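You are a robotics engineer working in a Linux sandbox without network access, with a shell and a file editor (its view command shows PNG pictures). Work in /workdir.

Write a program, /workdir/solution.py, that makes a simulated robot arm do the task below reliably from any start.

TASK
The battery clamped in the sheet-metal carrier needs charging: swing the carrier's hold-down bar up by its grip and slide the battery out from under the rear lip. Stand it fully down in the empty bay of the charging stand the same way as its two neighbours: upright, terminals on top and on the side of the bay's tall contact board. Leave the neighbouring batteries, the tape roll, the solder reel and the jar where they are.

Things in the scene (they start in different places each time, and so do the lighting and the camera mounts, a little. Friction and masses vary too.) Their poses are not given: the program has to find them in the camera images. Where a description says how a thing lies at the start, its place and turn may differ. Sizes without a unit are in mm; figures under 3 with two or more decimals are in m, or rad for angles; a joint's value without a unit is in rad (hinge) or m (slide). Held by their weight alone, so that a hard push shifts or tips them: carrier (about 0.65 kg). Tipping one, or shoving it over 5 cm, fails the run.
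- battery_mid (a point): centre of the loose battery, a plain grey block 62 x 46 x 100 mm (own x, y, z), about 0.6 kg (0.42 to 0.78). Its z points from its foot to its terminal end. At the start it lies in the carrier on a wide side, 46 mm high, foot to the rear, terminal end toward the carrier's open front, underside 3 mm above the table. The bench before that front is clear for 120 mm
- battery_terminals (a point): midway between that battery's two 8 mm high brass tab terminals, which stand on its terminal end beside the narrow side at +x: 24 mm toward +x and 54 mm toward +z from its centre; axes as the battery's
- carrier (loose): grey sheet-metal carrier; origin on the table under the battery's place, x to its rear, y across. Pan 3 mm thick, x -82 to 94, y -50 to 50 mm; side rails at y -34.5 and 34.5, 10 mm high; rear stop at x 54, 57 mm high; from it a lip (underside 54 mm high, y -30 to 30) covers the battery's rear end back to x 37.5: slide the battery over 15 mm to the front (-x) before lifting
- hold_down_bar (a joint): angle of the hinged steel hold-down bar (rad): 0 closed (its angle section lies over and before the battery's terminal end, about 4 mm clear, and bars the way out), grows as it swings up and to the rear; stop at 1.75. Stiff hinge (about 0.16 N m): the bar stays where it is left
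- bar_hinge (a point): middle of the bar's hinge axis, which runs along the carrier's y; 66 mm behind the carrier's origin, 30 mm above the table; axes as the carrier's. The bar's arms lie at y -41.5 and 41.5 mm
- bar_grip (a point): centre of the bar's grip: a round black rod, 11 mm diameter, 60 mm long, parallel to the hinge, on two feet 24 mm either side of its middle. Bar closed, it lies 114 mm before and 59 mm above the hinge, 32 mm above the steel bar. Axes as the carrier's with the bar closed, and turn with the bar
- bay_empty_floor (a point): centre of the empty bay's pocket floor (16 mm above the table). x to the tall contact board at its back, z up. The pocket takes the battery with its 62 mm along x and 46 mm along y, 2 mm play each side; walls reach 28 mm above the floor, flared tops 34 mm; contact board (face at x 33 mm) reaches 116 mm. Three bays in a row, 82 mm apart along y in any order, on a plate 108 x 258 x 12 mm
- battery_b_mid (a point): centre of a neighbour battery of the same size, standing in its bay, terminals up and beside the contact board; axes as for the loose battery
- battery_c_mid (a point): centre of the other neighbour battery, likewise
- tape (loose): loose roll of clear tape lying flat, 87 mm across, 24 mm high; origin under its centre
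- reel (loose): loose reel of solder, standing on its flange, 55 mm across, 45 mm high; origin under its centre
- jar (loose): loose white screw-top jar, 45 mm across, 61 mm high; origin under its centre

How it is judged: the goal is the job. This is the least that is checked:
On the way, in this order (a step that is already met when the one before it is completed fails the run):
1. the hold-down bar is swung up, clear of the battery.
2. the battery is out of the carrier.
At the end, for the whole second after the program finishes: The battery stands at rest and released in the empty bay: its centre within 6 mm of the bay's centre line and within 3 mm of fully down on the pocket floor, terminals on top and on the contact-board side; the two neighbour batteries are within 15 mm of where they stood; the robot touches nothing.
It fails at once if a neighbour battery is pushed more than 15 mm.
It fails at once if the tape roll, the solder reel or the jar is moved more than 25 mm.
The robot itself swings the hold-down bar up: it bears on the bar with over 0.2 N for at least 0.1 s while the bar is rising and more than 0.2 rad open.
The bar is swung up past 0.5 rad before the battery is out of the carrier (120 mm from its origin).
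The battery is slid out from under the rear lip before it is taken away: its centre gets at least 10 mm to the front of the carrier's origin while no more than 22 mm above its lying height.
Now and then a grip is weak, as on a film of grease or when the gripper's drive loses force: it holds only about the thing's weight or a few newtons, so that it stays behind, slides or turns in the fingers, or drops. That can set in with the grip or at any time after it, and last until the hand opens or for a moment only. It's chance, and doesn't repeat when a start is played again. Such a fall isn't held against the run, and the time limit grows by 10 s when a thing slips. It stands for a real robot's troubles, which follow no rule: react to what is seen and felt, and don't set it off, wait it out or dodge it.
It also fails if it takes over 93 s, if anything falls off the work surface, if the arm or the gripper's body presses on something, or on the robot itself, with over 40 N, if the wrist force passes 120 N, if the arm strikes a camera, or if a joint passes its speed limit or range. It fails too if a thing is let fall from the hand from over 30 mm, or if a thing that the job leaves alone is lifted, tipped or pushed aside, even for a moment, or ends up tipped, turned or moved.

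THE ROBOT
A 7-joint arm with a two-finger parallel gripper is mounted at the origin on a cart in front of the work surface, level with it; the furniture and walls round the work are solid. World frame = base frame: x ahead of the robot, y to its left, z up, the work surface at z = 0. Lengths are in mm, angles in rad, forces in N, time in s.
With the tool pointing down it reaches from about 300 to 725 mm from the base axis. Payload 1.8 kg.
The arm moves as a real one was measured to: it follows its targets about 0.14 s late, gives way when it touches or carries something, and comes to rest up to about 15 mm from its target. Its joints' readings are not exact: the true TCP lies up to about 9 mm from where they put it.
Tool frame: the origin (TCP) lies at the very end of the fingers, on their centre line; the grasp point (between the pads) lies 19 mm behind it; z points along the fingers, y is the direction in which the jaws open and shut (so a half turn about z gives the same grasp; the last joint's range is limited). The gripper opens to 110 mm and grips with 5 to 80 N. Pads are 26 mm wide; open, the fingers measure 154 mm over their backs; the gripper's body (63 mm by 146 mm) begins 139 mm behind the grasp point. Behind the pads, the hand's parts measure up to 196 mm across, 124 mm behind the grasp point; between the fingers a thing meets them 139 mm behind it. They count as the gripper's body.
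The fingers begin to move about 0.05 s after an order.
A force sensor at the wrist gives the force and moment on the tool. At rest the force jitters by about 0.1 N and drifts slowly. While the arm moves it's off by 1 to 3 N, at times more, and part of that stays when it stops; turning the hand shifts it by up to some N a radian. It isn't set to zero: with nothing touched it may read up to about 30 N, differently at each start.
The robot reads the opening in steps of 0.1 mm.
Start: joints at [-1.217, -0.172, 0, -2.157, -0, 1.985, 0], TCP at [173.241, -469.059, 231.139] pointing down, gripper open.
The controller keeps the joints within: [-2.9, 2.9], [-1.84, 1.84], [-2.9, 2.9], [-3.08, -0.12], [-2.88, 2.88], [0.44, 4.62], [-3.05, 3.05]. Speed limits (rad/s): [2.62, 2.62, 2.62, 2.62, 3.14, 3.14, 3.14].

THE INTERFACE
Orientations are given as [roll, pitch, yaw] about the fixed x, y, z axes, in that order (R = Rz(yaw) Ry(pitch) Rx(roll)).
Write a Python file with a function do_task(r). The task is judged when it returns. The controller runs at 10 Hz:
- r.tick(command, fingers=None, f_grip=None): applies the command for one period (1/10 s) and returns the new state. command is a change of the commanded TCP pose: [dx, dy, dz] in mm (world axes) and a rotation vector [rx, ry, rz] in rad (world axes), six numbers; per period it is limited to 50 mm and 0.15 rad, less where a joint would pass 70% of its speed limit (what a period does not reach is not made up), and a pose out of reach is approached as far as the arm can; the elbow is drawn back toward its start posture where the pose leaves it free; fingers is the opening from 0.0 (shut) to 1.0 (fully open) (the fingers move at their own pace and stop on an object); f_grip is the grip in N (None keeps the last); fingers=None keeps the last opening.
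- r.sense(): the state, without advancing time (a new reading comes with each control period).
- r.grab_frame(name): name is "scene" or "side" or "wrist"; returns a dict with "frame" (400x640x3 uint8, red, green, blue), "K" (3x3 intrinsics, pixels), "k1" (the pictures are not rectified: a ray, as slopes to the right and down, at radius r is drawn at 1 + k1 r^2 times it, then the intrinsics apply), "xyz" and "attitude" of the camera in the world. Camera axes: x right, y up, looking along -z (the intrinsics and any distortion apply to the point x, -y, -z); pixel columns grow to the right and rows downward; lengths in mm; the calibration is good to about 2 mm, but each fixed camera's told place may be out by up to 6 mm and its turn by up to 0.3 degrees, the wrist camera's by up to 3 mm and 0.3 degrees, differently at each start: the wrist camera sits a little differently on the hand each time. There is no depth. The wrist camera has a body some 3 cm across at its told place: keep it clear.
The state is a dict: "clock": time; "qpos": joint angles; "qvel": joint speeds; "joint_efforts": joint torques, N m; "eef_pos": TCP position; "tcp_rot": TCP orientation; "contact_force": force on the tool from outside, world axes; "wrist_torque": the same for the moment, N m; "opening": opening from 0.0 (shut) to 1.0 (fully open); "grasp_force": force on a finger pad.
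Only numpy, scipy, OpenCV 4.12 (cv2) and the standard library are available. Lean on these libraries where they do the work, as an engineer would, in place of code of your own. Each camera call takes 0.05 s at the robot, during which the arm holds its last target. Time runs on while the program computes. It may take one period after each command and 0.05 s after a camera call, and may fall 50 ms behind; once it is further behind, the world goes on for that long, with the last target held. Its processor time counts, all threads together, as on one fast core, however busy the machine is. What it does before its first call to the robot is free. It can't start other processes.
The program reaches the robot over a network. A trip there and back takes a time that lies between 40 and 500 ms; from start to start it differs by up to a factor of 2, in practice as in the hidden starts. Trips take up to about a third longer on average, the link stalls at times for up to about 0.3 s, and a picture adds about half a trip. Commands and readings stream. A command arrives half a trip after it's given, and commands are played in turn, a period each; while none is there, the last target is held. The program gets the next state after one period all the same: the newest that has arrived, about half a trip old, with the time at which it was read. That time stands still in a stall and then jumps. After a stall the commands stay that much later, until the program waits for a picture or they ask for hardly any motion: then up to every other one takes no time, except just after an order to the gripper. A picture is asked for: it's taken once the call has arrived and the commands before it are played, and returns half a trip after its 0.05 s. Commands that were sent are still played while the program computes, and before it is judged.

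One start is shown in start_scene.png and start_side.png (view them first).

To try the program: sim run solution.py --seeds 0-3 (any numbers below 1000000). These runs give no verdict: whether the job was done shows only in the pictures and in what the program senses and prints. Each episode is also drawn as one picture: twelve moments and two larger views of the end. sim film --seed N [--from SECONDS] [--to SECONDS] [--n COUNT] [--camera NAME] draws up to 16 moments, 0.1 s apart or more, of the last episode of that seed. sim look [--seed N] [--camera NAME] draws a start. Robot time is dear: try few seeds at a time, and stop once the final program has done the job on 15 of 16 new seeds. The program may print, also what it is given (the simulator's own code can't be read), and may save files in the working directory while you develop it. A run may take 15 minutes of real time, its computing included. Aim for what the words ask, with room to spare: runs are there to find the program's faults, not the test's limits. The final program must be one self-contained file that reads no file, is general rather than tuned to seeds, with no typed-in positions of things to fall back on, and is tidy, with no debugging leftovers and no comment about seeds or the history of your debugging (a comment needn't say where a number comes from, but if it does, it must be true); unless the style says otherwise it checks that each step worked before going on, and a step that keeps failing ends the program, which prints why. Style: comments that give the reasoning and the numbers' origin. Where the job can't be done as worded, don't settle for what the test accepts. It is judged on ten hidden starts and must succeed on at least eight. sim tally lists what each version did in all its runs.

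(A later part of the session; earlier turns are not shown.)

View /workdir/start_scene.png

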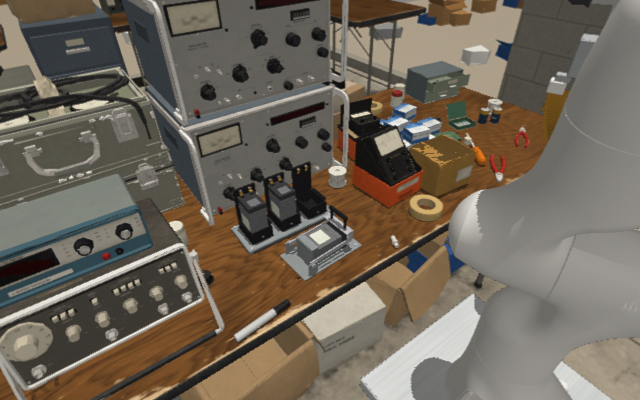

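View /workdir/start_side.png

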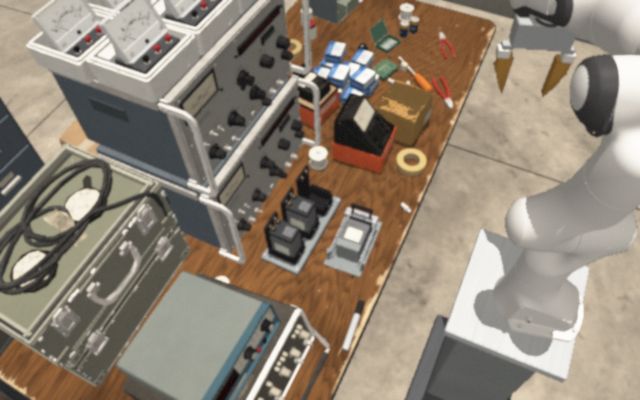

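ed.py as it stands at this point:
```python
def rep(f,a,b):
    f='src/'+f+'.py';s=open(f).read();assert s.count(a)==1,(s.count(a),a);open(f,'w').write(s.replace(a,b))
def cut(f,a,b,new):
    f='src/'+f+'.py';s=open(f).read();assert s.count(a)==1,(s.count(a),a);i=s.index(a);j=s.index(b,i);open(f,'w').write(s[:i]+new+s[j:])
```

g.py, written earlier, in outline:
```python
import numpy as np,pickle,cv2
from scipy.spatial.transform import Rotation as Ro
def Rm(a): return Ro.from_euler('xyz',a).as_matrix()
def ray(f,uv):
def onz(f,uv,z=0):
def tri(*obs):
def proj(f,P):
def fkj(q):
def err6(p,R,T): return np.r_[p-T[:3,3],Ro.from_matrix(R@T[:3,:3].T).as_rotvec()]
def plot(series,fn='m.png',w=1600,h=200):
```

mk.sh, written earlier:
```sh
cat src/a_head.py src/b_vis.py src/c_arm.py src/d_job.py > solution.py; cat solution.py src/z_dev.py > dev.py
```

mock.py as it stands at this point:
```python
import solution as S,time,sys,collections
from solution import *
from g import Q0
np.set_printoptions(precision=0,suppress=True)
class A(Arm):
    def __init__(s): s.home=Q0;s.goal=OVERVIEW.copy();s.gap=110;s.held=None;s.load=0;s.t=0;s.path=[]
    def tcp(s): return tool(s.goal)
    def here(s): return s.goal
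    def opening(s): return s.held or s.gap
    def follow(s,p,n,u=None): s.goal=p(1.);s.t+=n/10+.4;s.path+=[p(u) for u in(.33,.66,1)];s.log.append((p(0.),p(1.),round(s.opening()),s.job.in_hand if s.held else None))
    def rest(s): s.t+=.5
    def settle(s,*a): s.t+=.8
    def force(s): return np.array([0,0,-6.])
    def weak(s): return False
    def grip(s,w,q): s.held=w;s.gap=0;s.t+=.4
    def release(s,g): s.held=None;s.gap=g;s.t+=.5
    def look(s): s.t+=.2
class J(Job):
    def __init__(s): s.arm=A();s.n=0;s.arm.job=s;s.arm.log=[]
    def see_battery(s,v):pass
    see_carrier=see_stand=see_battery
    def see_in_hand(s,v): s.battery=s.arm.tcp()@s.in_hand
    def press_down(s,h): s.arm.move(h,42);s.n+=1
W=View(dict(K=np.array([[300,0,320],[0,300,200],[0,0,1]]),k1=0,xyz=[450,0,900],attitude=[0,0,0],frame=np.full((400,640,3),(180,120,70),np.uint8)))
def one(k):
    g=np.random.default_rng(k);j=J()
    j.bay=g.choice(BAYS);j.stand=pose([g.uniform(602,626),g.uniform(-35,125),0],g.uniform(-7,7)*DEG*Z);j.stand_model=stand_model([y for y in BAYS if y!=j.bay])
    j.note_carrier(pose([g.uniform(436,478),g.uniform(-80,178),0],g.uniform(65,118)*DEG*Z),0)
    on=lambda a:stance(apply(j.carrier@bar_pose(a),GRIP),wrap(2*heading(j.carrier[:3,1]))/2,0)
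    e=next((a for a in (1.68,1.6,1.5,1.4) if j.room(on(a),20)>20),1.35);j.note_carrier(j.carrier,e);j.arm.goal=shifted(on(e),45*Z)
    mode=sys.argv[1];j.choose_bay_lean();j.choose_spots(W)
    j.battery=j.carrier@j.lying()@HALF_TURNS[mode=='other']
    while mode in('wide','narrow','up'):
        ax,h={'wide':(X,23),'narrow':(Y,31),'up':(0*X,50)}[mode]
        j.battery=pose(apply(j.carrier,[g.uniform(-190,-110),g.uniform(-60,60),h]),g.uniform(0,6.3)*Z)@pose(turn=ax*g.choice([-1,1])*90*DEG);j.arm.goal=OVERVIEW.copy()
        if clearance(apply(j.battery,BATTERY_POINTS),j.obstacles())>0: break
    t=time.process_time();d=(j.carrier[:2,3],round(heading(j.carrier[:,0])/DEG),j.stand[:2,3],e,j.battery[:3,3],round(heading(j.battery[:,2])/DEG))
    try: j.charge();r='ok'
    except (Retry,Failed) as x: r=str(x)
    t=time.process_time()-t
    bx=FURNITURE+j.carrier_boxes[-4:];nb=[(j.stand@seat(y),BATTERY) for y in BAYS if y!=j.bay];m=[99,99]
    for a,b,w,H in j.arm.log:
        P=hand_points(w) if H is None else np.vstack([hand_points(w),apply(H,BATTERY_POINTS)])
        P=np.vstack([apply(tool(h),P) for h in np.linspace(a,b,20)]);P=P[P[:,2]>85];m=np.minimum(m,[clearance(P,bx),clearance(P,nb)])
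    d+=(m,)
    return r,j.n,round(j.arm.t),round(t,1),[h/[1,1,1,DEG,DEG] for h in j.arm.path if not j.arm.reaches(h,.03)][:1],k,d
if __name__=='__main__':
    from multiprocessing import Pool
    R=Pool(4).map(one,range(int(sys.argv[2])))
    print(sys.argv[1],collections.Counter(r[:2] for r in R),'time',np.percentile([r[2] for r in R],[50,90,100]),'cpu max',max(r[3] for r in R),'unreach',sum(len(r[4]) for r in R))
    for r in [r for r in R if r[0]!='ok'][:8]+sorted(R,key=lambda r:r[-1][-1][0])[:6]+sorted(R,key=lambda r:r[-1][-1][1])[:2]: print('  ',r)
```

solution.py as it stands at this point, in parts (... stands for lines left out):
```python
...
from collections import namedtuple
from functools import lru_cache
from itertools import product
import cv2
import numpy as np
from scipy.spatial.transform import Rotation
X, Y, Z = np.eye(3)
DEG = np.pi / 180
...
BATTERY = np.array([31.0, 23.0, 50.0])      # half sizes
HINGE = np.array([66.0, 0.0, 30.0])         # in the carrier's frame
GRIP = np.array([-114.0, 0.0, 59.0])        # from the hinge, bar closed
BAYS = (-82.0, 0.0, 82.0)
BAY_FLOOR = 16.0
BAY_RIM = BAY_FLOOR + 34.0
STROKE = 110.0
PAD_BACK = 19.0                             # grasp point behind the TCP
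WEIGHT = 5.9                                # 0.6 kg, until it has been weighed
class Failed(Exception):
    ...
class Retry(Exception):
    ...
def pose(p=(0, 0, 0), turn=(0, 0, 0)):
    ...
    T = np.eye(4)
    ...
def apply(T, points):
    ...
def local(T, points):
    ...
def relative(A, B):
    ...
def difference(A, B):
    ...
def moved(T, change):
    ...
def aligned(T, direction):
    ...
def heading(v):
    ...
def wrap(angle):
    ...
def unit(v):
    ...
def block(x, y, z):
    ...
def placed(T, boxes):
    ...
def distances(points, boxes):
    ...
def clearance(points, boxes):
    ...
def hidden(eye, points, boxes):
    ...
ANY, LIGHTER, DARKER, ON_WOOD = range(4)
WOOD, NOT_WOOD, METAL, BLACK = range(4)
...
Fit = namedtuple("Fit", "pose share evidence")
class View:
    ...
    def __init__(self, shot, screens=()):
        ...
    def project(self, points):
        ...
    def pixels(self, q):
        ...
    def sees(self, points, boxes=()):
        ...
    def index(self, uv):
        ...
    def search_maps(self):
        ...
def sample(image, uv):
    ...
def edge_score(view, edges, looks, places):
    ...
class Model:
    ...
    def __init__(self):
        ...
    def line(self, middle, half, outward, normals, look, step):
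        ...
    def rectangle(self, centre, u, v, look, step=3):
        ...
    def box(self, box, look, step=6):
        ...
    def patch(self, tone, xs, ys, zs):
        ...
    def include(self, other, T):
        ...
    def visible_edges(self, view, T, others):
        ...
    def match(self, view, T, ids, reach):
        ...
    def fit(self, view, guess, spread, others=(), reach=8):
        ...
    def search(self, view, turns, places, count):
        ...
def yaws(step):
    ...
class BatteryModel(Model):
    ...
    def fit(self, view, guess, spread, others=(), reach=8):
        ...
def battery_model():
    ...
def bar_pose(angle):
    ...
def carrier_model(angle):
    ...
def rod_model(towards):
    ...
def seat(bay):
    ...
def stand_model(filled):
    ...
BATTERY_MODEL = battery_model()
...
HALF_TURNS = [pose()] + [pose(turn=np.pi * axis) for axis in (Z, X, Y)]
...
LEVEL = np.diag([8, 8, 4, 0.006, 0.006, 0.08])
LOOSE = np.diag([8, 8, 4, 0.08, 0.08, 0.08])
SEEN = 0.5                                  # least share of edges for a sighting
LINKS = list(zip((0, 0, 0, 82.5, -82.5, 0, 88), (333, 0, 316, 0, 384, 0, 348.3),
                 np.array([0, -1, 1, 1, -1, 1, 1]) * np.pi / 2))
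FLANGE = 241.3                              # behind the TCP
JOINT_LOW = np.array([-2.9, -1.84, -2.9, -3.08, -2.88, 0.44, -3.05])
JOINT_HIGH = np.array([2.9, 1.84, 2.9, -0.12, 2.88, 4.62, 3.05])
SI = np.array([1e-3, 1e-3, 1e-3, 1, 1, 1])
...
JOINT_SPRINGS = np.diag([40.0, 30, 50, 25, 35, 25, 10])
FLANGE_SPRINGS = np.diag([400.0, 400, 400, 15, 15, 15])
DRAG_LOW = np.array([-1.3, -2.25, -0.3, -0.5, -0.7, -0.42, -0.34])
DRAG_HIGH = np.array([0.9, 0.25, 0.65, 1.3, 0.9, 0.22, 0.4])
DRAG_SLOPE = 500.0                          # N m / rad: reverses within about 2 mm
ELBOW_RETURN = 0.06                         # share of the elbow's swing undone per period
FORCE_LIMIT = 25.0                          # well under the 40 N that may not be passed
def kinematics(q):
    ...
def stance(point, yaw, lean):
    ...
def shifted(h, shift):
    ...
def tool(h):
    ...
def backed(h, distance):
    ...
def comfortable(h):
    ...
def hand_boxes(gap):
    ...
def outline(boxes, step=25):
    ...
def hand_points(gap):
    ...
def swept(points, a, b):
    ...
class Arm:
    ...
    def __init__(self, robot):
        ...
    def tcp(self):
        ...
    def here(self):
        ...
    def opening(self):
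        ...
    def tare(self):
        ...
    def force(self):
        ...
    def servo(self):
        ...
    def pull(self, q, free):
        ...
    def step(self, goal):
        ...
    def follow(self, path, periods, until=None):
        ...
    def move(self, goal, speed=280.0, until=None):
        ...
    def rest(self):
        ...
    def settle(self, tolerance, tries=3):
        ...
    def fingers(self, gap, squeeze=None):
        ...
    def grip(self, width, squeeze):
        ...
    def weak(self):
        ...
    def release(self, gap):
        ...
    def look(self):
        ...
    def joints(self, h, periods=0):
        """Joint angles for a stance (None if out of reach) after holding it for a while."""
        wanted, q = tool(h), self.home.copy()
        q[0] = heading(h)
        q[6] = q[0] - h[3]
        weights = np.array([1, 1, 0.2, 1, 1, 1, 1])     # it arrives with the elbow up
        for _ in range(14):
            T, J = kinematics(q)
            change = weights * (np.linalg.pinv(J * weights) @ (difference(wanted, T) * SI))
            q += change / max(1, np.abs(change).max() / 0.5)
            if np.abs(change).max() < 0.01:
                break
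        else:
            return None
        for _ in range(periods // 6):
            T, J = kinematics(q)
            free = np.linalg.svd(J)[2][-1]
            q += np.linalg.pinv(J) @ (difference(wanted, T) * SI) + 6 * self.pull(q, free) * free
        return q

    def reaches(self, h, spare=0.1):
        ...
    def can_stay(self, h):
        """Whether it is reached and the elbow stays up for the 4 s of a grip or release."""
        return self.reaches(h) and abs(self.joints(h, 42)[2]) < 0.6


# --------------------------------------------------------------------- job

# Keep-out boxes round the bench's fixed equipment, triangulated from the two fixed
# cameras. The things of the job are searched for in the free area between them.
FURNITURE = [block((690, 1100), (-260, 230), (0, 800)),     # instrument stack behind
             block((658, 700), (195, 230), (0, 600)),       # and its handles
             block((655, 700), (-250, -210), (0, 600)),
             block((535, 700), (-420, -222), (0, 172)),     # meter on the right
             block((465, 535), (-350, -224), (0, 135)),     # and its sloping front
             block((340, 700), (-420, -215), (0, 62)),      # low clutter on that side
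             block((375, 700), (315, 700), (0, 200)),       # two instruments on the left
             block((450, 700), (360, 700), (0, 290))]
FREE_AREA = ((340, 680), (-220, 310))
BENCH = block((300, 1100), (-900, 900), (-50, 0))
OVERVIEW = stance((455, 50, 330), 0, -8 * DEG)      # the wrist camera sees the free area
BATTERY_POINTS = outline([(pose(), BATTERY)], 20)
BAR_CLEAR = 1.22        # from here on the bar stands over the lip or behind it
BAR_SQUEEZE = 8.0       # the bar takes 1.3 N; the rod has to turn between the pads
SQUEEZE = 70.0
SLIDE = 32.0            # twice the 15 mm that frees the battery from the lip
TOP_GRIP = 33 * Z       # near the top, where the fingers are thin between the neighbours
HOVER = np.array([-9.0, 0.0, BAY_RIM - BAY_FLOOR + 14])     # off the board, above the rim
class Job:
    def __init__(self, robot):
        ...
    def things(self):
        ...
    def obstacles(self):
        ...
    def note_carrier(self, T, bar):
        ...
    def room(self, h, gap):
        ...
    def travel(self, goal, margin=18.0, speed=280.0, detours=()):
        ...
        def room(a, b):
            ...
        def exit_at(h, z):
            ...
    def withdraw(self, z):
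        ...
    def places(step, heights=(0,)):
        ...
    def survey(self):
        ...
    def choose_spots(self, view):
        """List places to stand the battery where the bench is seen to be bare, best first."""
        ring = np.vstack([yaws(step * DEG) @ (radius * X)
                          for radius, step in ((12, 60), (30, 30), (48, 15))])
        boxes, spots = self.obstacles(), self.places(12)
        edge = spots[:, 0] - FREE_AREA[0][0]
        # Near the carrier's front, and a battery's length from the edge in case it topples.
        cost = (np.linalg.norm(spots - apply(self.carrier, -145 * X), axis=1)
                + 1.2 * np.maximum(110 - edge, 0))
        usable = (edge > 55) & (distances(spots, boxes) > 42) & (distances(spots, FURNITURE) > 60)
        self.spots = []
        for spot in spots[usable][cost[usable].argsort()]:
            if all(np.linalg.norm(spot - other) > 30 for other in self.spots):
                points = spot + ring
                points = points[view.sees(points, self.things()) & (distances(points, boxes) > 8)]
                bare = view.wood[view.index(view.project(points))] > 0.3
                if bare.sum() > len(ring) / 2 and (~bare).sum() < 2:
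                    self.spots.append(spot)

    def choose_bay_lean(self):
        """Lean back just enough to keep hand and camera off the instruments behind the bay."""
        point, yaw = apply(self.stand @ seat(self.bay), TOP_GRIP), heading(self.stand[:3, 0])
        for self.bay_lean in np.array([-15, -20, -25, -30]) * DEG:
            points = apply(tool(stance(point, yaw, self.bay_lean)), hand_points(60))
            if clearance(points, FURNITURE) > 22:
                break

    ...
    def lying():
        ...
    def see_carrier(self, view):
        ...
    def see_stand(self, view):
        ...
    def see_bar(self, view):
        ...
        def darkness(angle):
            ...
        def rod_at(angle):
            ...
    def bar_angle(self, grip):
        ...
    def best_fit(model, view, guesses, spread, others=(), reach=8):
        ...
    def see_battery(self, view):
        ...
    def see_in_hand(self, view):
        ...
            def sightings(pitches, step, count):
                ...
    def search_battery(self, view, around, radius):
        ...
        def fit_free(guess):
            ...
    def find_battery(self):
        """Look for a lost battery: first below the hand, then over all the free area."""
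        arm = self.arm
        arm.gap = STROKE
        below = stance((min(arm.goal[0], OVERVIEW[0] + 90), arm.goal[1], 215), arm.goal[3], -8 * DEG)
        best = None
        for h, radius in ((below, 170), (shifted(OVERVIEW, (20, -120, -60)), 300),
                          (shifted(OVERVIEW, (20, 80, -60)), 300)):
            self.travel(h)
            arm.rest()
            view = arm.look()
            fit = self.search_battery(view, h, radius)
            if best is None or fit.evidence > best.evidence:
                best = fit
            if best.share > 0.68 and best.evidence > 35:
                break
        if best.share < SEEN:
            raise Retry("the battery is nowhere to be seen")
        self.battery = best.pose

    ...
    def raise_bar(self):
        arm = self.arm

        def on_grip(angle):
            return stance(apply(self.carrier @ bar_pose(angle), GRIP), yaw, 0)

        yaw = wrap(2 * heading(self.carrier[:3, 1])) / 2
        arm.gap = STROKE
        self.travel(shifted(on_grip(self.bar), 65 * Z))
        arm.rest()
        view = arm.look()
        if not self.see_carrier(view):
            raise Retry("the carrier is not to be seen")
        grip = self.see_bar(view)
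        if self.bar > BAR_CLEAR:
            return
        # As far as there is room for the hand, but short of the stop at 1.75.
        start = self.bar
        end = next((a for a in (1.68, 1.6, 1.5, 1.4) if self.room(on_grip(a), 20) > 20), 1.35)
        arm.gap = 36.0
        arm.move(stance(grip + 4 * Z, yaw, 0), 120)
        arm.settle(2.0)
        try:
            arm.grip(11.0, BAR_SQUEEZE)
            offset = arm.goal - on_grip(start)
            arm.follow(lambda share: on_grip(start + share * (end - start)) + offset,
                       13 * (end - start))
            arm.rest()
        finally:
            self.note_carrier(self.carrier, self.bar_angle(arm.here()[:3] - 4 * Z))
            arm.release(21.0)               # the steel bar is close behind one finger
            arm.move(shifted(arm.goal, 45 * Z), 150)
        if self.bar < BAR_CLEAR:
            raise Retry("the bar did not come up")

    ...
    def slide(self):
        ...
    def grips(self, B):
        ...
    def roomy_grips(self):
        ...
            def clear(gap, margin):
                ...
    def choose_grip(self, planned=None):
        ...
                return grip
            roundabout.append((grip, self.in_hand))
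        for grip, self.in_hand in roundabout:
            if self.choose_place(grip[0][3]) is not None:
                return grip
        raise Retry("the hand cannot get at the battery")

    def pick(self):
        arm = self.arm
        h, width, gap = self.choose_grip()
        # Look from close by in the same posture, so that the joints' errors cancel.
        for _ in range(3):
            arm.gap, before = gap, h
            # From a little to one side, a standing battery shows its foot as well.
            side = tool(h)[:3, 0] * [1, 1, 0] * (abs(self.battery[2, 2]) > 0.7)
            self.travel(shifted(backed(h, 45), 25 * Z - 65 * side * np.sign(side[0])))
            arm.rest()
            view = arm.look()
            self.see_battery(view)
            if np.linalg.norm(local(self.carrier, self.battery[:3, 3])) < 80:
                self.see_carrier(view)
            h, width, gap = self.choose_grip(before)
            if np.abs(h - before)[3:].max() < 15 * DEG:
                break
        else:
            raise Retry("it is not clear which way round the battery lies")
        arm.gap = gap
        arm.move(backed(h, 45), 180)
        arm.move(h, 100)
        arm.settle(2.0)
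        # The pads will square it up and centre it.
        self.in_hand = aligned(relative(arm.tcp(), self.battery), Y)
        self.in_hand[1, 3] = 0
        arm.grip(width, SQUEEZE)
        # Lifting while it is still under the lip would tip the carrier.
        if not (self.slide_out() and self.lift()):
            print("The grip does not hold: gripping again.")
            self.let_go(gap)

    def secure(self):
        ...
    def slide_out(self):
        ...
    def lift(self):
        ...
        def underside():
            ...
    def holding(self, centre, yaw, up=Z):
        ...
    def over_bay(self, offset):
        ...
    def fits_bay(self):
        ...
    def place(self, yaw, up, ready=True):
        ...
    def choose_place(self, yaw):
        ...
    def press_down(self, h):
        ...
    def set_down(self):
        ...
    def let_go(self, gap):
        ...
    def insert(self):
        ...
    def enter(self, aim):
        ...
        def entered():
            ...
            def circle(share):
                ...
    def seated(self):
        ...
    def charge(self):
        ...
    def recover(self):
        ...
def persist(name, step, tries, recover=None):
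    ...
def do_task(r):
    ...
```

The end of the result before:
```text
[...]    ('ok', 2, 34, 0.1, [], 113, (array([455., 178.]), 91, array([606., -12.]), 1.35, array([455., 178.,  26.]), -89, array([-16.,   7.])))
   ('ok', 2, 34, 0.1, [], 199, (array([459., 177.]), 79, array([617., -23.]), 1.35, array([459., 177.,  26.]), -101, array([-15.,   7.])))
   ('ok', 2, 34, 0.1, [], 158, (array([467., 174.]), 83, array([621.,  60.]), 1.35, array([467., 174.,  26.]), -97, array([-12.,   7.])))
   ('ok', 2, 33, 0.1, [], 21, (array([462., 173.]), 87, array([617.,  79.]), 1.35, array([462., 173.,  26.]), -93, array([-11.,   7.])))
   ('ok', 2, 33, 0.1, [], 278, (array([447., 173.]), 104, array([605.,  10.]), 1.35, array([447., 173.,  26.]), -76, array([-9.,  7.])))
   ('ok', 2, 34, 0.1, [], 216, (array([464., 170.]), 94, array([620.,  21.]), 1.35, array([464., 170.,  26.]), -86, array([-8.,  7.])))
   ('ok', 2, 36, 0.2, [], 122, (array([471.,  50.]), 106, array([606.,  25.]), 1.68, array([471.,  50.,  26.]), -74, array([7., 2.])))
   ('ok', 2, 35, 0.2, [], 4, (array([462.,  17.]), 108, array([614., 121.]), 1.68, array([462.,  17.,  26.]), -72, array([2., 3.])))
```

```bash
cd /workdir; python3 - <<'E'
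from ed import *
rep('d_job','boxes, spots = self.obstacles(), self.places(12)','boxes, spots = self.obstacles(), self.places(7)')
rep('d_job','(distances(spots, boxes) > 42) & (distances(spots, FURNITURE) > 60)','(distances(spots, boxes) > 42) & (distances(spots, FURNITURE) > 52)')
rep('d_job','''        self.spots = []
        for spot in spots[usable][cost[usable].argsort()]:
            if all(np.linalg.norm(spot - other) > 30 for other in self.spots):
                points = spot + ring
                points = points[view.sees(points, self.things()) & (distances(points, boxes) > 8)]
                bare = view.wood[view.index(view.project(points))] > 0.3
                if bare.sum() > len(ring) / 2 and (~bare).sum() < 2:
                    self.spots.append(spot)
''','''        spots = spots[usable][cost[usable].argsort()]
        points = (spots[:, None] + ring).reshape(-1, 3)
        seen = view.sees(points, self.things()) & (distances(points, self.things()) > 8)
        wood = view.wood[view.index(view.project(points))] > 0.3
        bare, covered = ((seen & w).reshape(-1, len(ring)).sum(1) for w in (wood, ~wood))
        self.spots = []
        for spot in spots[(bare > len(ring) / 2) & (covered < 2)]:
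            if all(np.linalg.norm(spot - other) > 27 for other in self.spots):
                self.spots.append(spot)
''')
rep('d_job','''             block((375, 700), (315, 700), (0, 200)),       # two instruments on the left
             block((450, 700), (360, 700), (0, 290))]''','''             block((415, 700), (315, 700), (0, 200)),       # instrument on the left,
             block((375, 415), (315, 700), (0, 100)),       # its prop
             block((450, 700), (360, 700), (0, 290))]       # and the one on top of it''')
rep('c_arm','''            change = weights * (np.linalg.pinv(J * weights) @ (difference(wanted, T) * SI))
            q += change / max(1, np.abs(change).max() / 0.5)
            if np.abs(change).max() < 0.01:
                break
''','''            J, error = J * weights, difference(wanted, T) * SI
            change = weights * (J.T @ np.linalg.solve(J @ J.T + 3e-4 * np.eye(6), error))
            q += change / max(1, np.abs(change).max() / 0.5)
            if np.abs(error).max() < 0.004:
                break
''')
rep('c_arm','[1, 1, 0.2, 1, 1, 1, 1]','[1, 1, 0.4, 1, 1, 1, 1]')
s=open('mock.py').read()
s=s.replace("m=np.minimum(m,[clearance(P,bx),clearance(P,nb)])","c=clearance(P,bx);wh=(a/[1,1,1,DEG,DEG],b/[1,1,1,DEG,DEG],w,int(np.argmin([clearance(P,[x]) for x in bx]))) if c<m[0] else wh;m=np.minimum(m,[c,clearance(P,nb)])").replace("m=[99,99]","m=[99,99];wh=0").replace("d+=(m,)","d=d[:4]+(float(j.bay),round(j.bay_lean/DEG),wh,m)").replace("j.arm.goal=shifted(on(e),45*Z)","j.arm.goal=shifted(on(e),45*Z);j.arm.gap=21")
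open('mock.py','w').write(s)
E
sh mk.sh; export OMP_NUM_THREADS=1; python3 mock.py start 300
```

```text
start Counter({('ok', 2): 280, ('regripping does not get the battery into the bay', 6): 10, ('ok', 3): 4, ('the hand cannot get at the battery', 0): 3, ('there is no clear way for the hand', 2): 1, ('there is no clear way for the hand', 3): 1, ('there is no clear way for the hand', 1): 1}) time [34. 39. 61.] cpu max 4.0 unreach 3
   ('regripping does not get the battery into the bay', 6, 60, 0.3, [], 2, (array([461., 108.]), 75, array([609.,  95.]), 1.68, 82.0, -30, (array([497., 240., 182., -15.,   0.]), array([497., 240., 215., -15.,   0.]), 88, 9), array([ 7., 42.])))
   ('the hand cannot get at the battery', 0, 0, 4.0, [], 12, (array([451., -21.]), 101, array([625.,  -5.]), 1.68, 0.0, -15, 0, [99, 99]))
   ('regripping does not get the battery into the bay', 6, 61, 0.4, [], 13, (array([439., 164.]), 98, array([623.,  95.]), 1.35, 82.0, -30, (array([426., 262., 199.,   8.,   0.]), array([426., 262., 235.,   8.,   0.]), 88, 6), array([-2., 51.])))
   ('the hand cannot get at the battery', 0, 0, 3.6, [], 43, (array([461., -22.]), 105, array([603., -32.]), 1.68, 0.0, -15, 0, [99, 99]))
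   ('regripping does not get the battery into the bay', 6, 61, 0.4, [], 45, (array([457., 121.]), 107, array([615.,  87.]), 1.6, 82.0, -20, (array([420., 244., 187.,  17.,   0.]), array([420., 244., 218.,  17.,   0.]), 88, 6), array([ 5., 19.])))
   ('there is no clear way for the hand', 2, 31, 0.2, [], 52, (array([459., 170.]), 86, array([616.,  48.]), 1.35, 82.0, -30, (array([466., 268., 199.,  -4.,   0.]), array([466., 268., 235.,  -4.,   0.]), 88, 6), array([-8.,  3.])))
   ('the hand cannot get at the battery', 0, 0, 0.0, [], 60, (array([472.,  62.]), 116, array([603., -26.]), 1.68, -82.0, -15, 0, [99, 99]))
   ('regripping does not get the battery into the bay', 6, 60, 0.4, [], 91, (array([471., 153.]), 80, array([624.,  96.]), 1.35, 82.0, -30, (array([488., 251., 199., -10.,   0.]), array([488., 251., 235., -10.,   0.]), 88, 6), array([ 0., 46.])))
   ('ok', 2, 34, 0.1, [], 113, (array([455., 178.]), 91, array([606., -12.]), 1.35, -82.0, -15, (array([453., 276., 199.,   1.,   0.]), array([453., 276., 275.,   1.,   0.]), 88, 6), array([-16.,   7.])))
   ('ok', 2, 34, 0.1, [], 199, (array([459., 177.]), 79, array([617., -23.]), 1.35, 0.0, -15, (array([479., 274., 199., -11.,   0.]), array([479., 274., 275., -11.,   0.]), 88, 6), array([-15.,   7.])))
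   ('ok', 2, 34, 0.1, [], 158, (array([467., 174.]), 83, array([621.,  60.]), 1.35, 0.0, -15, (array([479., 272., 199.,  -7.,   0.]), array([479., 272., 275.,  -7.,   0.]), 88, 6), array([-12.,   7.])))
   ('ok', 2, 33, 0.1, [], 21, (array([462., 173.]), 87, array([617.,  79.]), 1.35, -82.0, -15, (array([467., 272., 199.,  -3.,   0.]), array([467., 272., 275.,  -3.,   0.]), 88, 6), array([-11.,   7.])))
   ('ok', 2, 34, 0.1, [], 216, (array([464., 170.]), 94, array([620.,  21.]), 1.35, 82.0, -15, (array([457., 268., 199.,   4.,   0.]), array([457., 268., 235.,   4.,   0.]), 88, 6), array([-8.,  7.])))
   ('there is no clear way for the hand', 2, 31, 0.2, [], 52, (array([459., 170.]), 86, array([616.,  48.]), 1.35, 82.0, -30, (array([466., 268., 199.,  -4.,   0.]), array([466., 268., 235.,  -4.,   0.]), 88, 6), array([-8.,  3.])))
   ('ok', 2, 36, 0.2, [], 122, (array([471.,  50.]), 106, array([606.,  25.]), 1.68, 82.0, -15, (array([433., 182., 182.,  16.,   0.]), array([433., 182., 201.,  16.,   0.]), 76, 9), array([7., 2.])))
   ('ok', 2, 37, 0.2, [], 4, (array([462.,  17.]), 108, array([614., 121.]), 1.68, 82.0, -30, (array([614., 204., 147.,  -6., -30.]), array([623., 203., 139.,  -6., -30.]), 46, 1), array([2., 3.])))
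```

```bash
cd /workdir; python3 - <<'E'
from g import *
for fn in ('2407',):
    log,pics=pickle.load(open(f'data/s1_{fn}.pkl','rb'));sc,sd=pics[0],pics[1]
    def t(n,a,b): 
        A=(np.array(a)+.5)/2.5-.5;p=tri((sc,A),(sd,(np.array([b[0],b[1]-1000])+.5)/2.5-.5));print(n,p,proj(sc,p)-A)
    t('blue back top',(262,422),(432,1682));t('blue front top',(300,503),(645,1755));t('blue front bottom',(338,600),(678,1782))
from ed import *
rep('d_job','''        for self.bay_lean in np.array([-15, -20, -25, -30]) * DEG:
            points = apply(tool(stance(point, yaw, self.bay_lean)), hand_points(60))
            if clearance(points, FURNITURE) > 22:''','''        for self.bay_lean in np.array([-15, -18, -21, -24]) * DEG:
            points = apply(tool(stance(point, yaw, self.bay_lean)), hand_points(60))
            if clearance(points[points[:, 2] > 200], FURNITURE) > 20:''')
rep('d_job','''            arm.gap, before = gap, h
''','')
rep('d_job','''np.sign(side[0])))
''','''np.sign(side[0])))
            arm.gap, before = gap, h
''')
E
sh mk.sh; export OMP_NUM_THREADS=1; python3 mock.py start 300
```

```text
blue back top [687.013 367.45  225.535] [-2.863  2.575]
blue front top [478.999 369.948 276.79 ] [-2.477  2.386]
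blue front bottom [462.371 365.613 212.01 ] [ 1.287 -1.401]
start Counter({('ok', 2): 279, ('there is no clear way for the hand', 2): 6, ('ok', 3): 6, ('regripping does not get the battery into the bay', 6): 5, ('the hand cannot get at the battery', 0): 3, ('there is no clear way for the hand', 1): 1}) time [34. 39. 61.] cpu max 3.6 unreach 3
   ('the hand cannot get at the battery', 0, 0, 3.6, [], 12, (array([451., -21.]), 101, array([625.,  -5.]), 1.68, 0.0, -15, 0, [99, 99]))
   ('there is no clear way for the hand', 2, 33, 0.1, [], 13, (array([439., 164.]), 98, array([623.,  95.]), 1.35, 82.0, -24, (array([618., 177., 147.,  -3., -24.]), array([627., 177., 139.,  -3., -24.]), 46, 1), array([-2.,  6.])))
   ('the hand cannot get at the battery', 0, 0, 3.4, [], 43, (array([461., -22.]), 105, array([603., -32.]), 1.68, 0.0, -15, 0, [99, 99]))
   ('there is no clear way for the hand', 2, 32, 0.1, [], 52, (array([459., 170.]), 86, array([616.,  48.]), 1.35, 82.0, -15, (array([466., 268., 199.,  -4.,   0.]), array([457., 134., 195., -94.,  42.]), 21, 6), array([13.,  7.])))
   ('the hand cannot get at the battery', 0, 0, 0.0, [], 60, (array([472.,  62.]), 116, array([603., -26.]), 1.68, -82.0, -15, 0, [99, 99]))
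   ('there is no clear way for the hand', 2, 33, 0.2, [], 91, (array([471., 153.]), 80, array([624.,  96.]), 1.35, 82.0, -24, (array([619., 178., 147.,  -3., -24.]), array([628., 178., 139.,  -3., -24.]), 46, 1), array([-2.,  6.])))
   ('there is no clear way for the hand', 1, 27, 0.6, [], 179, (array([467., -43.]), 82, array([625., 119.]), 1.68, 82.0, -24, (array([ 420.,  126.,  185., -128.,  -24.]), array([ 420.,  126.,  149., -128.,  -24.]), 88, 10), array([-3., 73.])))
   ('there is no clear way for the hand', 2, 35, 0.3, [], 204, (array([436., -28.]), 68, array([621.,  64.]), 1.68, 82.0, -21, (array([ 421.,  131.,  185., -112.,  -21.]), array([ 421.,  131.,  150., -112.,  -21.]), 88, 10), array([-4.,  7.])))
   ('ok', 2, 38, 0.4, [], 161, (array([461., -35.]), 107, array([619.,   3.]), 1.68, 82.0, -15, (array([ 393.,  120.,  185., -118.,  -15.]), array([ 393.,  120.,  151., -118.,  -15.]), 88, 10), array([-4.,  7.])))
   ('ok', 2, 37, 0.4, [], 15, (array([460., -42.]), 103, array([622.,  20.]), 1.68, 82.0, -18, (array([ 413.,  124.,  185., -122.,  -18.]), array([ 413.,  124.,  151., -122.,  -18.]), 88, 10), array([-4.,  7.])))
   ('ok', 2, 36, 0.2, [], 146, (array([474., -39.]), 71, array([611.,  33.]), 1.68, 82.0, -15, (array([ 437.,  116.,  185., -124.,  -15.]), array([ 437.,  116.,  151., -124.,  -15.]), 88, 9), array([-4.,  7.])))
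   ('ok', 2, 37, 0.4, [], 10, (array([458., -45.]), 102, array([607.,  98.]), 1.68, 82.0, -21, (array([ 413.,  121.,  185., -123.,  -21.]), array([ 413.,  121.,  150., -123.,  -21.]), 88, 10), array([-4.,  7.])))
   ('ok', 2, 39, 0.4, [], 38, (array([475., -70.]), 109, array([608.,  80.]), 1.68, -82.0, -15, (array([ 419.,   91.,  185., -131.,  -15.]), array([ 419.,   91.,  151., -131.,  -15.]), 88, 10), array([-4.,  7.])))
   ('ok', 2, 39, 0.4, [], 46, (array([475., -58.]), 98, array([604.,   9.]), 1.68, 0.0, -15, (array([ 421.,  103.,  185., -127.,  -15.]), array([ 421.,  103.,  151., -127.,  -15.]), 88, 10), array([-4.,  7.])))
   ('ok', 2, 36, 0.2, [], 122, (array([471.,  50.]), 106, array([606.,  25.]), 1.68, 82.0, -15, (array([ 517., -114.,  207.,   -4.,  -15.]), array([533., 113., 207.,  -4., -15.]), 46, 12), array([11.,  2.])))
   ('ok', 2, 40, 0.4, [], 64, (array([472., -58.]), 117, array([615., -24.]), 1.68, 0.0, -15, (array([ 368.,  108.,  185., -123.,  -15.]), array([ 368.,  108.,  151., -123.,  -15.]), 88, 10), array([-2.,  4.])))
```

```bash
cd /workdir; python3 - <<'E'
from ed import *
cut('d_job','            # From a little to one side','            arm.gap, before','''            self.travel(self.viewpoint(h))
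''')
rep('d_job','    def pick(self)','''    def viewpoint(self, h):
        """Where to look from before a grip: from one side, a standing battery shows its foot."""
        near, points = backed(h, 45), hand_points(round(self.arm.gap))
        side = tool(h)[:3, 0] * [1, 1, 0] * (abs(self.battery[2, 2]) > 0.7)
        views = [shifted(near, 25 * Z + aside * side * np.sign(side[0])) for aside in (-65, 65, 0)]
        return max(views, key=lambda view: min(
            clearance(swept(points, near, view), self.obstacles()),
            clearance(swept(points, view, shifted(view, 120 * Z)), self.obstacles()), 14))

    def pick(self)''')
rep('d_job','''        arm.gap = STROKE
        self.travel(stance(apply(self.stand @ seat(self.bay), (-25, 0, 105)),''','''        arm.gap = 72.0
        self.travel(stance(apply(self.stand @ seat(self.bay), (-25, 0, 105)),''')
E
sh mk.sh; export OMP_NUM_THREADS=1; python3 mock.py start 300; python3 - <<'E'
from mock import *
np.set_printoptions(precision=2)
a=A()
for h in ([615,169,99,0,-20],[615,169,99,-6,-21],[615,169,99,6,-21],[624,177,99,-3,-24],[591,130,171,-5,-15],[591,130,280,-5,-15],[612,200,99,-6,-24]): print(h,a.joints(np.array(h)*[1,1,1,DEG,DEG]))
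E
```

```text
start Counter({('ok', 2): 282, ('ok', 3): 6, ('regripping does not get the battery into the bay', 6): 5, ('the hand cannot get at the battery', 0): 3, ('there is no clear way for the hand', 2): 3, ('there is no clear way for the hand', 1): 1}) time [34. 39. 61.] cpu max 3.7 unreach 3
   ('the hand cannot get at the battery', 0, 0, 3.7, [], 12, (array([451., -21.]), 101, array([625.,  -5.]), 1.68, 0.0, -15, 0, [99, 99]))
   ('there is no clear way for the hand', 2, 33, 0.1, [], 13, (array([439., 164.]), 98, array([623.,  95.]), 1.35, 82.0, -24, (array([618., 177., 147.,  -3., -24.]), array([627., 177., 139.,  -3., -24.]), 46, 1), array([-2.,  6.])))
   ('the hand cannot get at the battery', 0, 0, 3.5, [], 43, (array([461., -22.]), 105, array([603., -32.]), 1.68, 0.0, -15, 0, [99, 99]))
   ('the hand cannot get at the battery', 0, 0, 0.0, [], 60, (array([472.,  62.]), 116, array([603., -26.]), 1.68, -82.0, -15, 0, [99, 99]))
   ('there is no clear way for the hand', 2, 33, 0.2, [], 91, (array([471., 153.]), 80, array([624.,  96.]), 1.35, 82.0, -24, (array([619., 178., 147.,  -3., -24.]), array([628., 178., 139.,  -3., -24.]), 46, 1), array([-2.,  6.])))
   ('there is no clear way for the hand', 1, 27, 0.5, [], 179, (array([467., -43.]), 82, array([625., 119.]), 1.68, 82.0, -24, (array([486.,  92., 182.,  -8.,   0.]), array([486.,  92., 198.,  -8.,   0.]), 21, 9), array([12., 68.])))
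   ('regripping does not get the battery into the bay', 6, 61, 0.4, [], 207, (array([470.,  44.]), 110, array([614., 106.]), 1.68, -82.0, -15, (array([424., 173., 182.,  20.,   0.]), array([424., 173., 195.,  20.,   0.]), 21, 9), array([12., 40.])))
   ('regripping does not get the battery into the bay', 6, 61, 0.3, [], 209, (array([442., 111.]), 105, array([616.,  75.]), 1.68, 82.0, -24, (array([406., 243., 182.,  15.,   0.]), array([406., 243., 195.,  15.,   0.]), 21, 9), array([12., 21.])))
   ('there is no clear way for the hand', 2, 33, 0.2, [], 91, (array([471., 153.]), 80, array([624.,  96.]), 1.35, 82.0, -24, (array([619., 178., 147.,  -3., -24.]), array([628., 178., 139.,  -3., -24.]), 46, 1), array([-2.,  6.])))
   ('there is no clear way for the hand', 2, 33, 0.1, [], 13, (array([439., 164.]), 98, array([623.,  95.]), 1.35, 82.0, -24, (array([618., 177., 147.,  -3., -24.]), array([627., 177., 139.,  -3., -24.]), 46, 1), array([-2.,  6.])))
   ('ok', 2, 37, 0.2, [], 4, (array([462.,  17.]), 108, array([614., 121.]), 1.68, 82.0, -24, (array([614., 204., 147.,  -6., -24.]), array([623., 203., 139.,  -6., -24.]), 46, 1), array([2., 6.])))
   ('ok', 2, 34, 0.2, [], 183, (array([468., 112.]), 111, array([624.,  75.]), 1.68, 82.0, -24, (array([632., 157.,  99.,  -6., -24.]), array([605., 160., 161.,  -6., -24.]), 60, 1), array([2., 6.])))
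   ('ok', 2, 35, 0.2, [], 7, (array([449., 145.]), 65, array([624.,  89.]), 1.4, 82.0, -24, (array([620., 172., 147.,  -4., -24.]), array([629., 171., 139.,  -4., -24.]), 46, 1), array([3., 6.])))
   ('ok', 2, 34, 0.1, [], 89, (array([459., 152.]), 106, array([620.,  82.]), 1.35, 82.0, -24, (array([630., 163.,  99.,  -7., -24.]), array([603., 167., 161.,  -7., -24.]), 60, 1), array([4., 6.])))
   ('ok', 2, 36, 0.2, [], 122, (array([471.,  50.]), 106, array([606.,  25.]), 1.68, 82.0, -15, (array([ 517., -114.,  207.,   -4.,  -15.]), array([533., 113., 207.,  -4., -15.]), 46, 12), array([11.,  2.])))
   ('ok', 2, 40, 0.4, [], 64, (array([472., -58.]), 117, array([615., -24.]), 1.68, 0.0, -15, (array([409.,  64., 182.,  27.,   0.]), array([409.,  64., 203.,  27.,   0.]), 21, 9), array([12.,  4.])))
[615, 169, 99, 0, -20] [ 0.28  0.19 -0.   -2.26 -0.27  2.78  0.52]
[615, 169, 99, -6, -21] [ 0.29  0.19  0.   -2.26 -0.39  2.77  0.74]
[615, 169, 99, 6, -21] [ 0.28  0.18 -0.   -2.29 -0.2   2.83  0.35]
[624, 177, 99, -3, -24] [ 0.3   0.21 -0.01 -2.27 -0.47  2.84  0.76]
[591, 130, 171, -5, -15] [ 0.24  0.02  0.01 -2.23 -0.14  2.5   0.44]
[591, 130, 280, -5, -15] [ 0.24 -0.09  0.01 -2.07 -0.11  2.23  0.4 ]
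[612, 200, 99, -6, -24] [ 0.34  0.2  -0.   -2.26 -0.55  2.8   0.93]
```

```bash
cd /workdir && wc -l solution.py && cat src/a_head.py src/c_arm.py
```

```bash
cd /workdir && sed -n 1,420p src/d_job.py
```

```bash
cd /workdir && sed -n 421,900p src/d_job.py; cat mock.py
```

```bash
cd /workdir && cat src/b_vis.py; cat src/z_dev.py; cat mk.sh
```

```text
1502 solution.py
"""Take a battery out of its carrier and stand it in the empty bay of a charger.

Lying, the battery can only be gripped across its 62 mm side, and in the bay the
contact board leaves no room for a finger on that side. So the job is:
  1. swing the hold-down bar up by its grip;
  2. grip the battery with the hand leaning, slide it out, pitch it a quarter
     turn and stand it on the bench;
  3. grip it from above across its 46 mm side and lower it into the bay.
Things are located by fitting their edges in wrist pictures. The battery is
looked at after each step and the next step follows from how it lies, which
also deals with one that has slipped or dropped.

Units: mm, rad, N, s. Poses are 4 x 4 matrices in the world frame.
"""
from collections import namedtuple
from functools import lru_cache
from itertools import product

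import cv2
import numpy as np
from scipy.spatial.transform import Rotation

X, Y, Z = np.eye(3)
DEG = np.pi / 180

# Sizes from the task description.
BATTERY = np.array([31.0, 23.0, 50.0])      # half sizes
HINGE = np.array([66.0, 0.0, 30.0])         # in the carrier's frame
GRIP = np.array([-114.0, 0.0, 59.0])        # from the hinge, bar closed
BAYS = (-82.0, 0.0, 82.0)
BAY_FLOOR = 16.0
BAY_RIM = BAY_FLOOR + 34.0
STROKE = 110.0
PAD_BACK = 19.0                             # grasp point behind the TCP
WEIGHT = 5.9                                # 0.6 kg, until it has been weighed


class Failed(Exception):
    """The job cannot go on."""


class Retry(Exception):
    """This attempt went wrong; look again and make another."""


# ---------------------------------------------------------------- geometry

def pose(p=(0, 0, 0), turn=(0, 0, 0)):
    """Pose from a position and a rotation vector."""
    T = np.eye(4)
    T[:3, :3] = cv2.Rodrigues(np.array(turn, float))[0]
    T[:3, 3] = p
    return T


def apply(T, points):
    return np.asarray(points, float) @ T[:3, :3].T + T[:3, 3]


def local(T, points):
    return (np.asarray(points, float) - T[:3, 3]) @ T[:3, :3]


def relative(A, B):
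    """B in the frame of A."""
    return np.linalg.solve(A, B)


def difference(A, B):
    """Shift and rotation vector, in world axes, that take pose B to pose A."""
    turn = Rotation.from_matrix(A[:3, :3] @ B[:3, :3].T).as_rotvec()
    return np.r_[A[:3, 3] - B[:3, 3], turn]


def moved(T, change):
    """Inverse of difference()."""
    out = pose(turn=change[3:]) @ T
    out[:3, 3] = T[:3, 3] + change[:3]
    return out


def aligned(T, direction):
    """The pose turned so that its nearest axis lies exactly along a direction."""
    along = direction @ T[:3, :3]
    k = np.abs(along).argmax()
    return moved(T, np.r_[0, 0, 0, np.cross(T[:3, k] * np.sign(along[k]), direction)])


def heading(v):
    return np.arctan2(v[1], v[0])


def wrap(angle):
    return (angle + np.pi) % (2 * np.pi) - np.pi


def unit(v):
    return v / (np.linalg.norm(v, axis=-1, keepdims=True) + 1e-9)


def block(x, y, z):
    """A box, as (pose, half sizes), from its three coordinate ranges."""
    span = np.array([x, y, z], float)
    return pose(span.mean(1)), np.ptp(span, axis=1) / 2


def placed(T, boxes):
    return [(T @ B, half) for B, half in boxes]


def distances(points, boxes):
    """Signed distance from each point to the nearest box."""
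    poses, halves = (np.array(part, np.float32) for part in zip(*boxes))
    offsets = np.asarray(points, np.float32).T - poses[:, :3, 3:]
    d = np.abs(poses[:, :3, :3].transpose(0, 2, 1) @ offsets) - halves[..., None]
    return (np.linalg.norm(np.maximum(d, 0), axis=1) + np.minimum(d.max(1), 0)).min(0)


def clearance(points, boxes):
    return distances(points, boxes).min()


def hidden(eye, points, boxes):
    """Which points have a box between them and the eye (slab test)."""
    out = np.zeros(len(points), bool)
    for B, half in boxes:
        start = local(B, eye)
        ray = local(B, points) - start + 1e-9
        inner = half - 0.3                  # a box does not hide its own surface
        a, b = (-inner - start) / ray, (inner - start) / ray
        enter, leave = np.minimum(a, b).max(1), np.maximum(a, b).min(1)
        out |= (enter < leave) & (enter < 1) & (leave > 0)
    return out


# --------------------------------------------------------------------- arm

# Modified Denavit-Hartenberg rows (a, d, twist) of the Franka arm, ending at the TCP.
LINKS = list(zip((0, 0, 0, 82.5, -82.5, 0, 88), (333, 0, 316, 0, 384, 0, 348.3),
                 np.array([0, -1, 1, 1, -1, 1, 1]) * np.pi / 2))
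FLANGE = 241.3                              # behind the TCP
JOINT_LOW = np.array([-2.9, -1.84, -2.9, -3.08, -2.88, 0.44, -3.05])
JOINT_HIGH = np.array([2.9, 1.84, 2.9, -0.12, 2.88, 4.62, 3.05])
SI = np.array([1e-3, 1e-3, 1e-3, 1, 1, 1])

# The servo, as estimated from torques and lags in slow free moves: springs at the
# joints and at the flange, and the torque each joint needs to move either way.
JOINT_SPRINGS = np.diag([40.0, 30, 50, 25, 35, 25, 10])
FLANGE_SPRINGS = np.diag([400.0, 400, 400, 15, 15, 15])
DRAG_LOW = np.array([-1.3, -2.25, -0.3, -0.5, -0.7, -0.42, -0.34])
DRAG_HIGH = np.array([0.9, 0.25, 0.65, 1.3, 0.9, 0.22, 0.4])
DRAG_SLOPE = 500.0                          # N m / rad: reverses within about 2 mm
ELBOW_RETURN = 0.06                         # share of the elbow's swing undone per period
FORCE_LIMIT = 25.0                          # well under the 40 N that may not be passed


def kinematics(q):
    """TCP pose and its Jacobian (in m and rad)."""
    T, frames = np.eye(4), []
    for (a, d, twist), c, s in zip(LINKS, np.cos(q), np.sin(q)):
        ct, st = np.cos(twist), np.sin(twist)
        T = T @ np.array([[c, -s, 0, a], [s * ct, c * ct, -st, -d * st],
                          [s * st, c * st, ct, d * ct], [0, 0, 0, 1]])
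        frames.append(T[:3, 2:].T)
    axes, origins = np.transpose(frames, (1, 0, 2))
    return T, np.vstack([np.cross(axes, T[:3, 3] - origins).T / 1000, axes.T])


# The jaws always close horizontally, so a "stance" of five numbers places the hand:
# grasp point x, y, z; yaw of the camera's side (not wrapped, as the last joint has
# stops); and lean of the wrist toward that side.

def stance(point, yaw, lean):
    return np.r_[point, yaw, lean]


def shifted(h, shift):
    return h + (*shift, 0, 0)


def tool(h):
    """TCP pose of a stance."""
    down = np.diag([1.0, -1, -1, 1])
    down[2, 3] = -PAD_BACK
    return pose(h[:3], h[3] * Z) @ pose(turn=h[4] * Y) @ down


def backed(h, distance):
    """The stance drawn back along the fingers."""
    return shifted(h, -distance * tool(h)[:3, 2])


def comfortable(h):
    """Quick test that a stance neither winds up the last joint nor folds the arm.

    That joint stands at about heading minus yaw and stops at 3.05 rad; a wrist that
    leans far toward the base makes the elbow swing out sideways.
    """
    twist = heading(h) - h[3]
    return abs(twist) < 2.8 and np.sin(h[4]) * np.cos(twist) > -0.55


def hand_boxes(gap):
    """Wedge-shaped fingers (in steps), their holders and the body's face, tool frame."""
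    boxes = [block((-25, 25), (-73, 73), (-165, -158))]
    for s in (-1, 1):
        for front, back, thick, wide in ((0, 20, 10, 13), (20, 50, 22, 13),
                                         (50, 118, 36, 13), (118, 158, 43, 19)):
            boxes.append(block((-wide, wide), (s * gap / 2, s * (gap / 2 + thick)),
                               (-back, -front)))
    return boxes


def outline(boxes, step=25):
    """Points along the edges of boxes, for testing clearance."""
    points = []
    for B, half in boxes:
        grid = np.array(list(product(*(np.linspace(-1, 1, int(2 * s / step) + 2) for s in half))))
        points.append(apply(B, grid[(np.abs(grid) == 1).sum(1) > 1] * half))
    return np.vstack(points)


@lru_cache
def hand_points(gap):
    """Outline of the hand with its camera and the wrist, in the tool frame."""
    camera = (pose((73, -15, -221)), np.full(3, 17.0))
    body = block((-32, 32), (-73, 73), (-FLANGE, -158))
    wrist = block((-45, 45), (-45, 45), (-400, -FLANGE))
    return np.vstack([outline(hand_boxes(gap) + [camera, body], 35), outline([wrist], 50)])


def swept(points, a, b):
    """Tool-frame points at close intervals along the move between two stances."""
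    steps = max(np.linalg.norm((b - a)[:3]) / 18, np.linalg.norm((b - a)[3:]) / 0.18)
    return np.vstack([apply(tool(h), points) for h in np.linspace(a, b, int(np.ceil(steps)) + 1)])


class Arm:
    """Moves the hand through stances.

    The arm is soft (about 0.5 N/mm) and its joints stick, so each command is the
    wanted pose plus the deflection that carries the load and overcomes friction.
    """

    def __init__(self, robot):
        self.robot = robot
        self.state = robot.sense()
        self.home = np.array(self.state["qpos"])
        self.command = self.tcp()
        self.goal = np.zeros(5)
        self.goal = self.here()
        self.drag = np.zeros(7)             # friction torque being fed forward
        self.trim = np.zeros(7)             # torque the model was found to lack
        self.load = 0.0
        self.held = None                    # width of what the fingers should be holding
        self.gap, self.squeeze = STROKE, 20.0
        self.tare()
        # A picture takes one and a half trips and 0.05 s; the arm lags 0.14 s more.
        start = self.state["clock"]
        robot.grab_frame("wrist")
        self.lag = int(np.clip(round((robot.sense()["clock"] - start) / 0.15) + 2, 3, 8))

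    def tcp(self):
        T = pose(self.state["eef_pos"])
        T[:3, :3] = Rotation.from_euler("xyz", self.state["tcp_rot"]).as_matrix()
        return T

    def here(self):
        """The measured stance."""
        T = self.tcp()
        yaw = self.goal[3] + wrap(heading(T[:3, 1]) + np.pi / 2 - self.goal[3])
        return stance(apply(T, -PAD_BACK * Z), yaw, np.arctan2(-T[2, 0], -T[2, 2]))

    def opening(self):
        return self.state["opening"] * STROKE

    def tare(self):
        self.zero = np.array(self.state["contact_force"])

    def force(self):
        return self.state["contact_force"] - self.zero

    def servo(self):
        """Jacobian, its pseudo-inverse, the elbow's free motion and the joint stiffness."""
        T, J = kinematics(self.state["qpos"])
        flange = J.copy()
        flange[:3] += np.cross(J[3:].T, -FLANGE / 1000 * T[:3, 2]).T
        stiffness = JOINT_SPRINGS + flange.T @ FLANGE_SPRINGS @ flange
        return J, np.linalg.pinv(J), np.linalg.svd(J)[2][-1], stiffness

    def pull(self, q, free):
        """How far in a period the controller swings the elbow toward the start posture."""
        return ELBOW_RETURN * free[1:6] @ (self.home - q)[1:6]

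    def step(self, goal):
        """One control period toward a stance."""
        J, inverse, free, stiffness = self.servo()
        give = np.linalg.inv(stiffness)
        wanted = tool(goal)
        travel = inverse @ (difference(wanted, tool(self.goal)) * SI)
        # Which way each joint turns also depends on the elbow's swing: take the swing
        # at which friction and the controller's pull on the elbow are in balance.
        pull = self.pull(self.state["qpos"], free)
        swings = np.linspace(-0.1, 0.1, 801)
        drags = np.clip(self.drag + DRAG_SLOPE * (travel + np.outer(swings, free)),
                        DRAG_LOW, DRAG_HIGH)
        self.drag = drags[np.abs((drags - self.drag) @ give @ free + swings - pull).argmin()]
        self.trim *= np.exp(-np.abs(travel).max() / 0.5)    # it only holds nearby
        torque = self.drag + self.trim + J[2] * self.load
        change = difference(moved(wanted, J @ give @ torque / SI), self.command)
        # Stay inside the controller's limits, or it would silently drop part of a step.
        change /= max(1, np.linalg.norm(change[:3]) / 48, np.linalg.norm(change[3:]) / 0.145,
                      np.abs(inverse @ (change * SI)).max() / 0.15)
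        self.goal, self.command = goal, moved(self.command, change)
        self.state = self.robot.tick(change, self.gap / STROKE, self.squeeze)
        if self.held and self.opening() < self.held - 7:
            self.held, self.load = None, 0.0
            raise Retry("it slipped out of the fingers")

    def follow(self, path, periods, until=None):
        """Run along path(0..1) with a trapezoidal speed; stop on a hard contact."""
        speed = np.convolve(np.ones(max(1, int(np.ceil(periods)))), [1, 2, 2, 2, 1])
        limit = max(FORCE_LIMIT, np.linalg.norm(self.force()) + 10)
        for share in np.cumsum(speed) / speed.sum():
            before = np.linalg.norm(self.force())
            self.step(path(share))
            # Two readings running, as a plain touch-down gives a brief spike.
            if min(before, np.linalg.norm(self.force())) > limit:
                self.step(self.here())
                raise Retry("the hand ran into something")
            if until and until():
                break

    def move(self, goal, speed=280.0, until=None):
        start, way = self.goal, goal - self.goal
        seconds = max(np.linalg.norm(way[:3]) / speed, np.linalg.norm(way[3:]) / 1.25)
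        if seconds > 1e-4:
            self.follow(lambda share: start + share * way, 10 * seconds, until)

    def rest(self):
        """Wait until the commands have been played and the hand is still."""
        for k in range(self.lag + 10):
            before = self.state
            self.step(self.goal)
            elapsed = self.state["clock"] - before["clock"]
            shift = np.linalg.norm(np.subtract(self.state["eef_pos"], before["eef_pos"]))
            if k + 1 >= self.lag and shift < 6 * elapsed:
                break

    def settle(self, tolerance, tries=3):
        """Bring the freely hanging hand to within `tolerance` mm of its goal."""
        self.rest()
        for _ in range(tries):
            error = difference(tool(self.goal), self.tcp())
            # A turn counts by the shift it makes 70 mm away, at the battery's foot.
            if max(np.linalg.norm(error[:3]), 70 * np.linalg.norm(error[3:])) < tolerance:
                break
            J, inverse, free, stiffness = self.servo()
            # The springs' present stretch tells how hard each stuck joint is pushed.
            steady = self.trim + J[2] * self.load
            stretch = inverse @ (difference(self.command, self.tcp()) * SI)
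            stretch += free * (free @ np.linalg.solve(stiffness, self.drag + steady))
            pushed = stiffness @ stretch - steady
            drag = np.clip(pushed, DRAG_LOW, DRAG_HIGH)
            self.trim += pushed - drag
            self.drag = np.clip(drag + DRAG_SLOPE * inverse @ (error * SI), DRAG_LOW, DRAG_HIGH)
            self.step(self.goal)
            self.rest()

    def fingers(self, gap, squeeze=None):
        """Open or close, and wait until the fingers have stopped."""
        self.gap, self.squeeze, self.held = gap, squeeze or self.squeeze, None
        for _ in range(self.lag + 20):
            before, clock = self.opening(), self.state["clock"]
            self.step(self.goal)
            still = abs(self.opening() - before) < 5 * (self.state["clock"] - clock)
            pressing = gap < self.opening() and self.state["grasp_force"] > 1
            if abs(self.opening() - gap) < 2 or (still and pressing):
                break

    def grip(self, width, squeeze):
        self.tare()
        self.fingers(0.0, squeeze)
        if not -5.5 < self.opening() - width < 3:       # the pads give by about 2.5 mm
            raise Retry(f"the fingers closed to {self.opening():.0f} mm, not {width:.0f}")
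        self.held = width

    def weak(self):
        """Whether the pads press much less than they were told to."""
        return self.state["grasp_force"] < 0.6 * self.squeeze

    def release(self, gap):
        """Stop pushing, so that the hand does not spring away, and let go."""
        self.load, self.held = 0.0, None
        self.goal = self.here()
        self.drag = (DRAG_LOW + DRAG_HIGH) / 2
        self.step(self.goal)
        self.step(self.goal)
        self.fingers(gap)

    def look(self):
        shot = self.robot.grab_frame("wrist")
        self.state = self.robot.sense()
        return View(shot, placed(self.tcp(), hand_boxes(self.opening())))

    def joints(self, h, periods=0):
        """Joint angles for a stance (None if out of reach) after holding it for a while."""
        wanted, q = tool(h), self.home.copy()
        q[0] = heading(h)
        q[6] = q[0] - h[3]
        weights = np.array([1, 1, 0.4, 1, 1, 1, 1])     # it arrives with the elbow up
        for _ in range(14):
            T, J = kinematics(q)
            J, error = J * weights, difference(wanted, T) * SI
            change = weights * (J.T @ np.linalg.solve(J @ J.T + 3e-4 * np.eye(6), error))
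            q += change / max(1, np.abs(change).max() / 0.5)
            if np.abs(error).max() < 0.004:
                break
        else:
            return None
        for _ in range(periods // 6):
            T, J = kinematics(q)
            free = np.linalg.svd(J)[2][-1]
            q += np.linalg.pinv(J) @ (difference(wanted, T) * SI) + 6 * self.pull(q, free) * free
        return q

    def reaches(self, h, spare=0.1):
        """Whether the stance leaves every joint `spare` rad of its range."""
        q = self.joints(h)
        return q is not None and min(*(q - JOINT_LOW), *(JOINT_HIGH - q)) > spare

    def can_stay(self, h):
        """Whether it is reached and the elbow stays up for the 4 s of a grip or release."""
        return self.reaches(h) and abs(self.joints(h, 42)[2]) < 0.6
```

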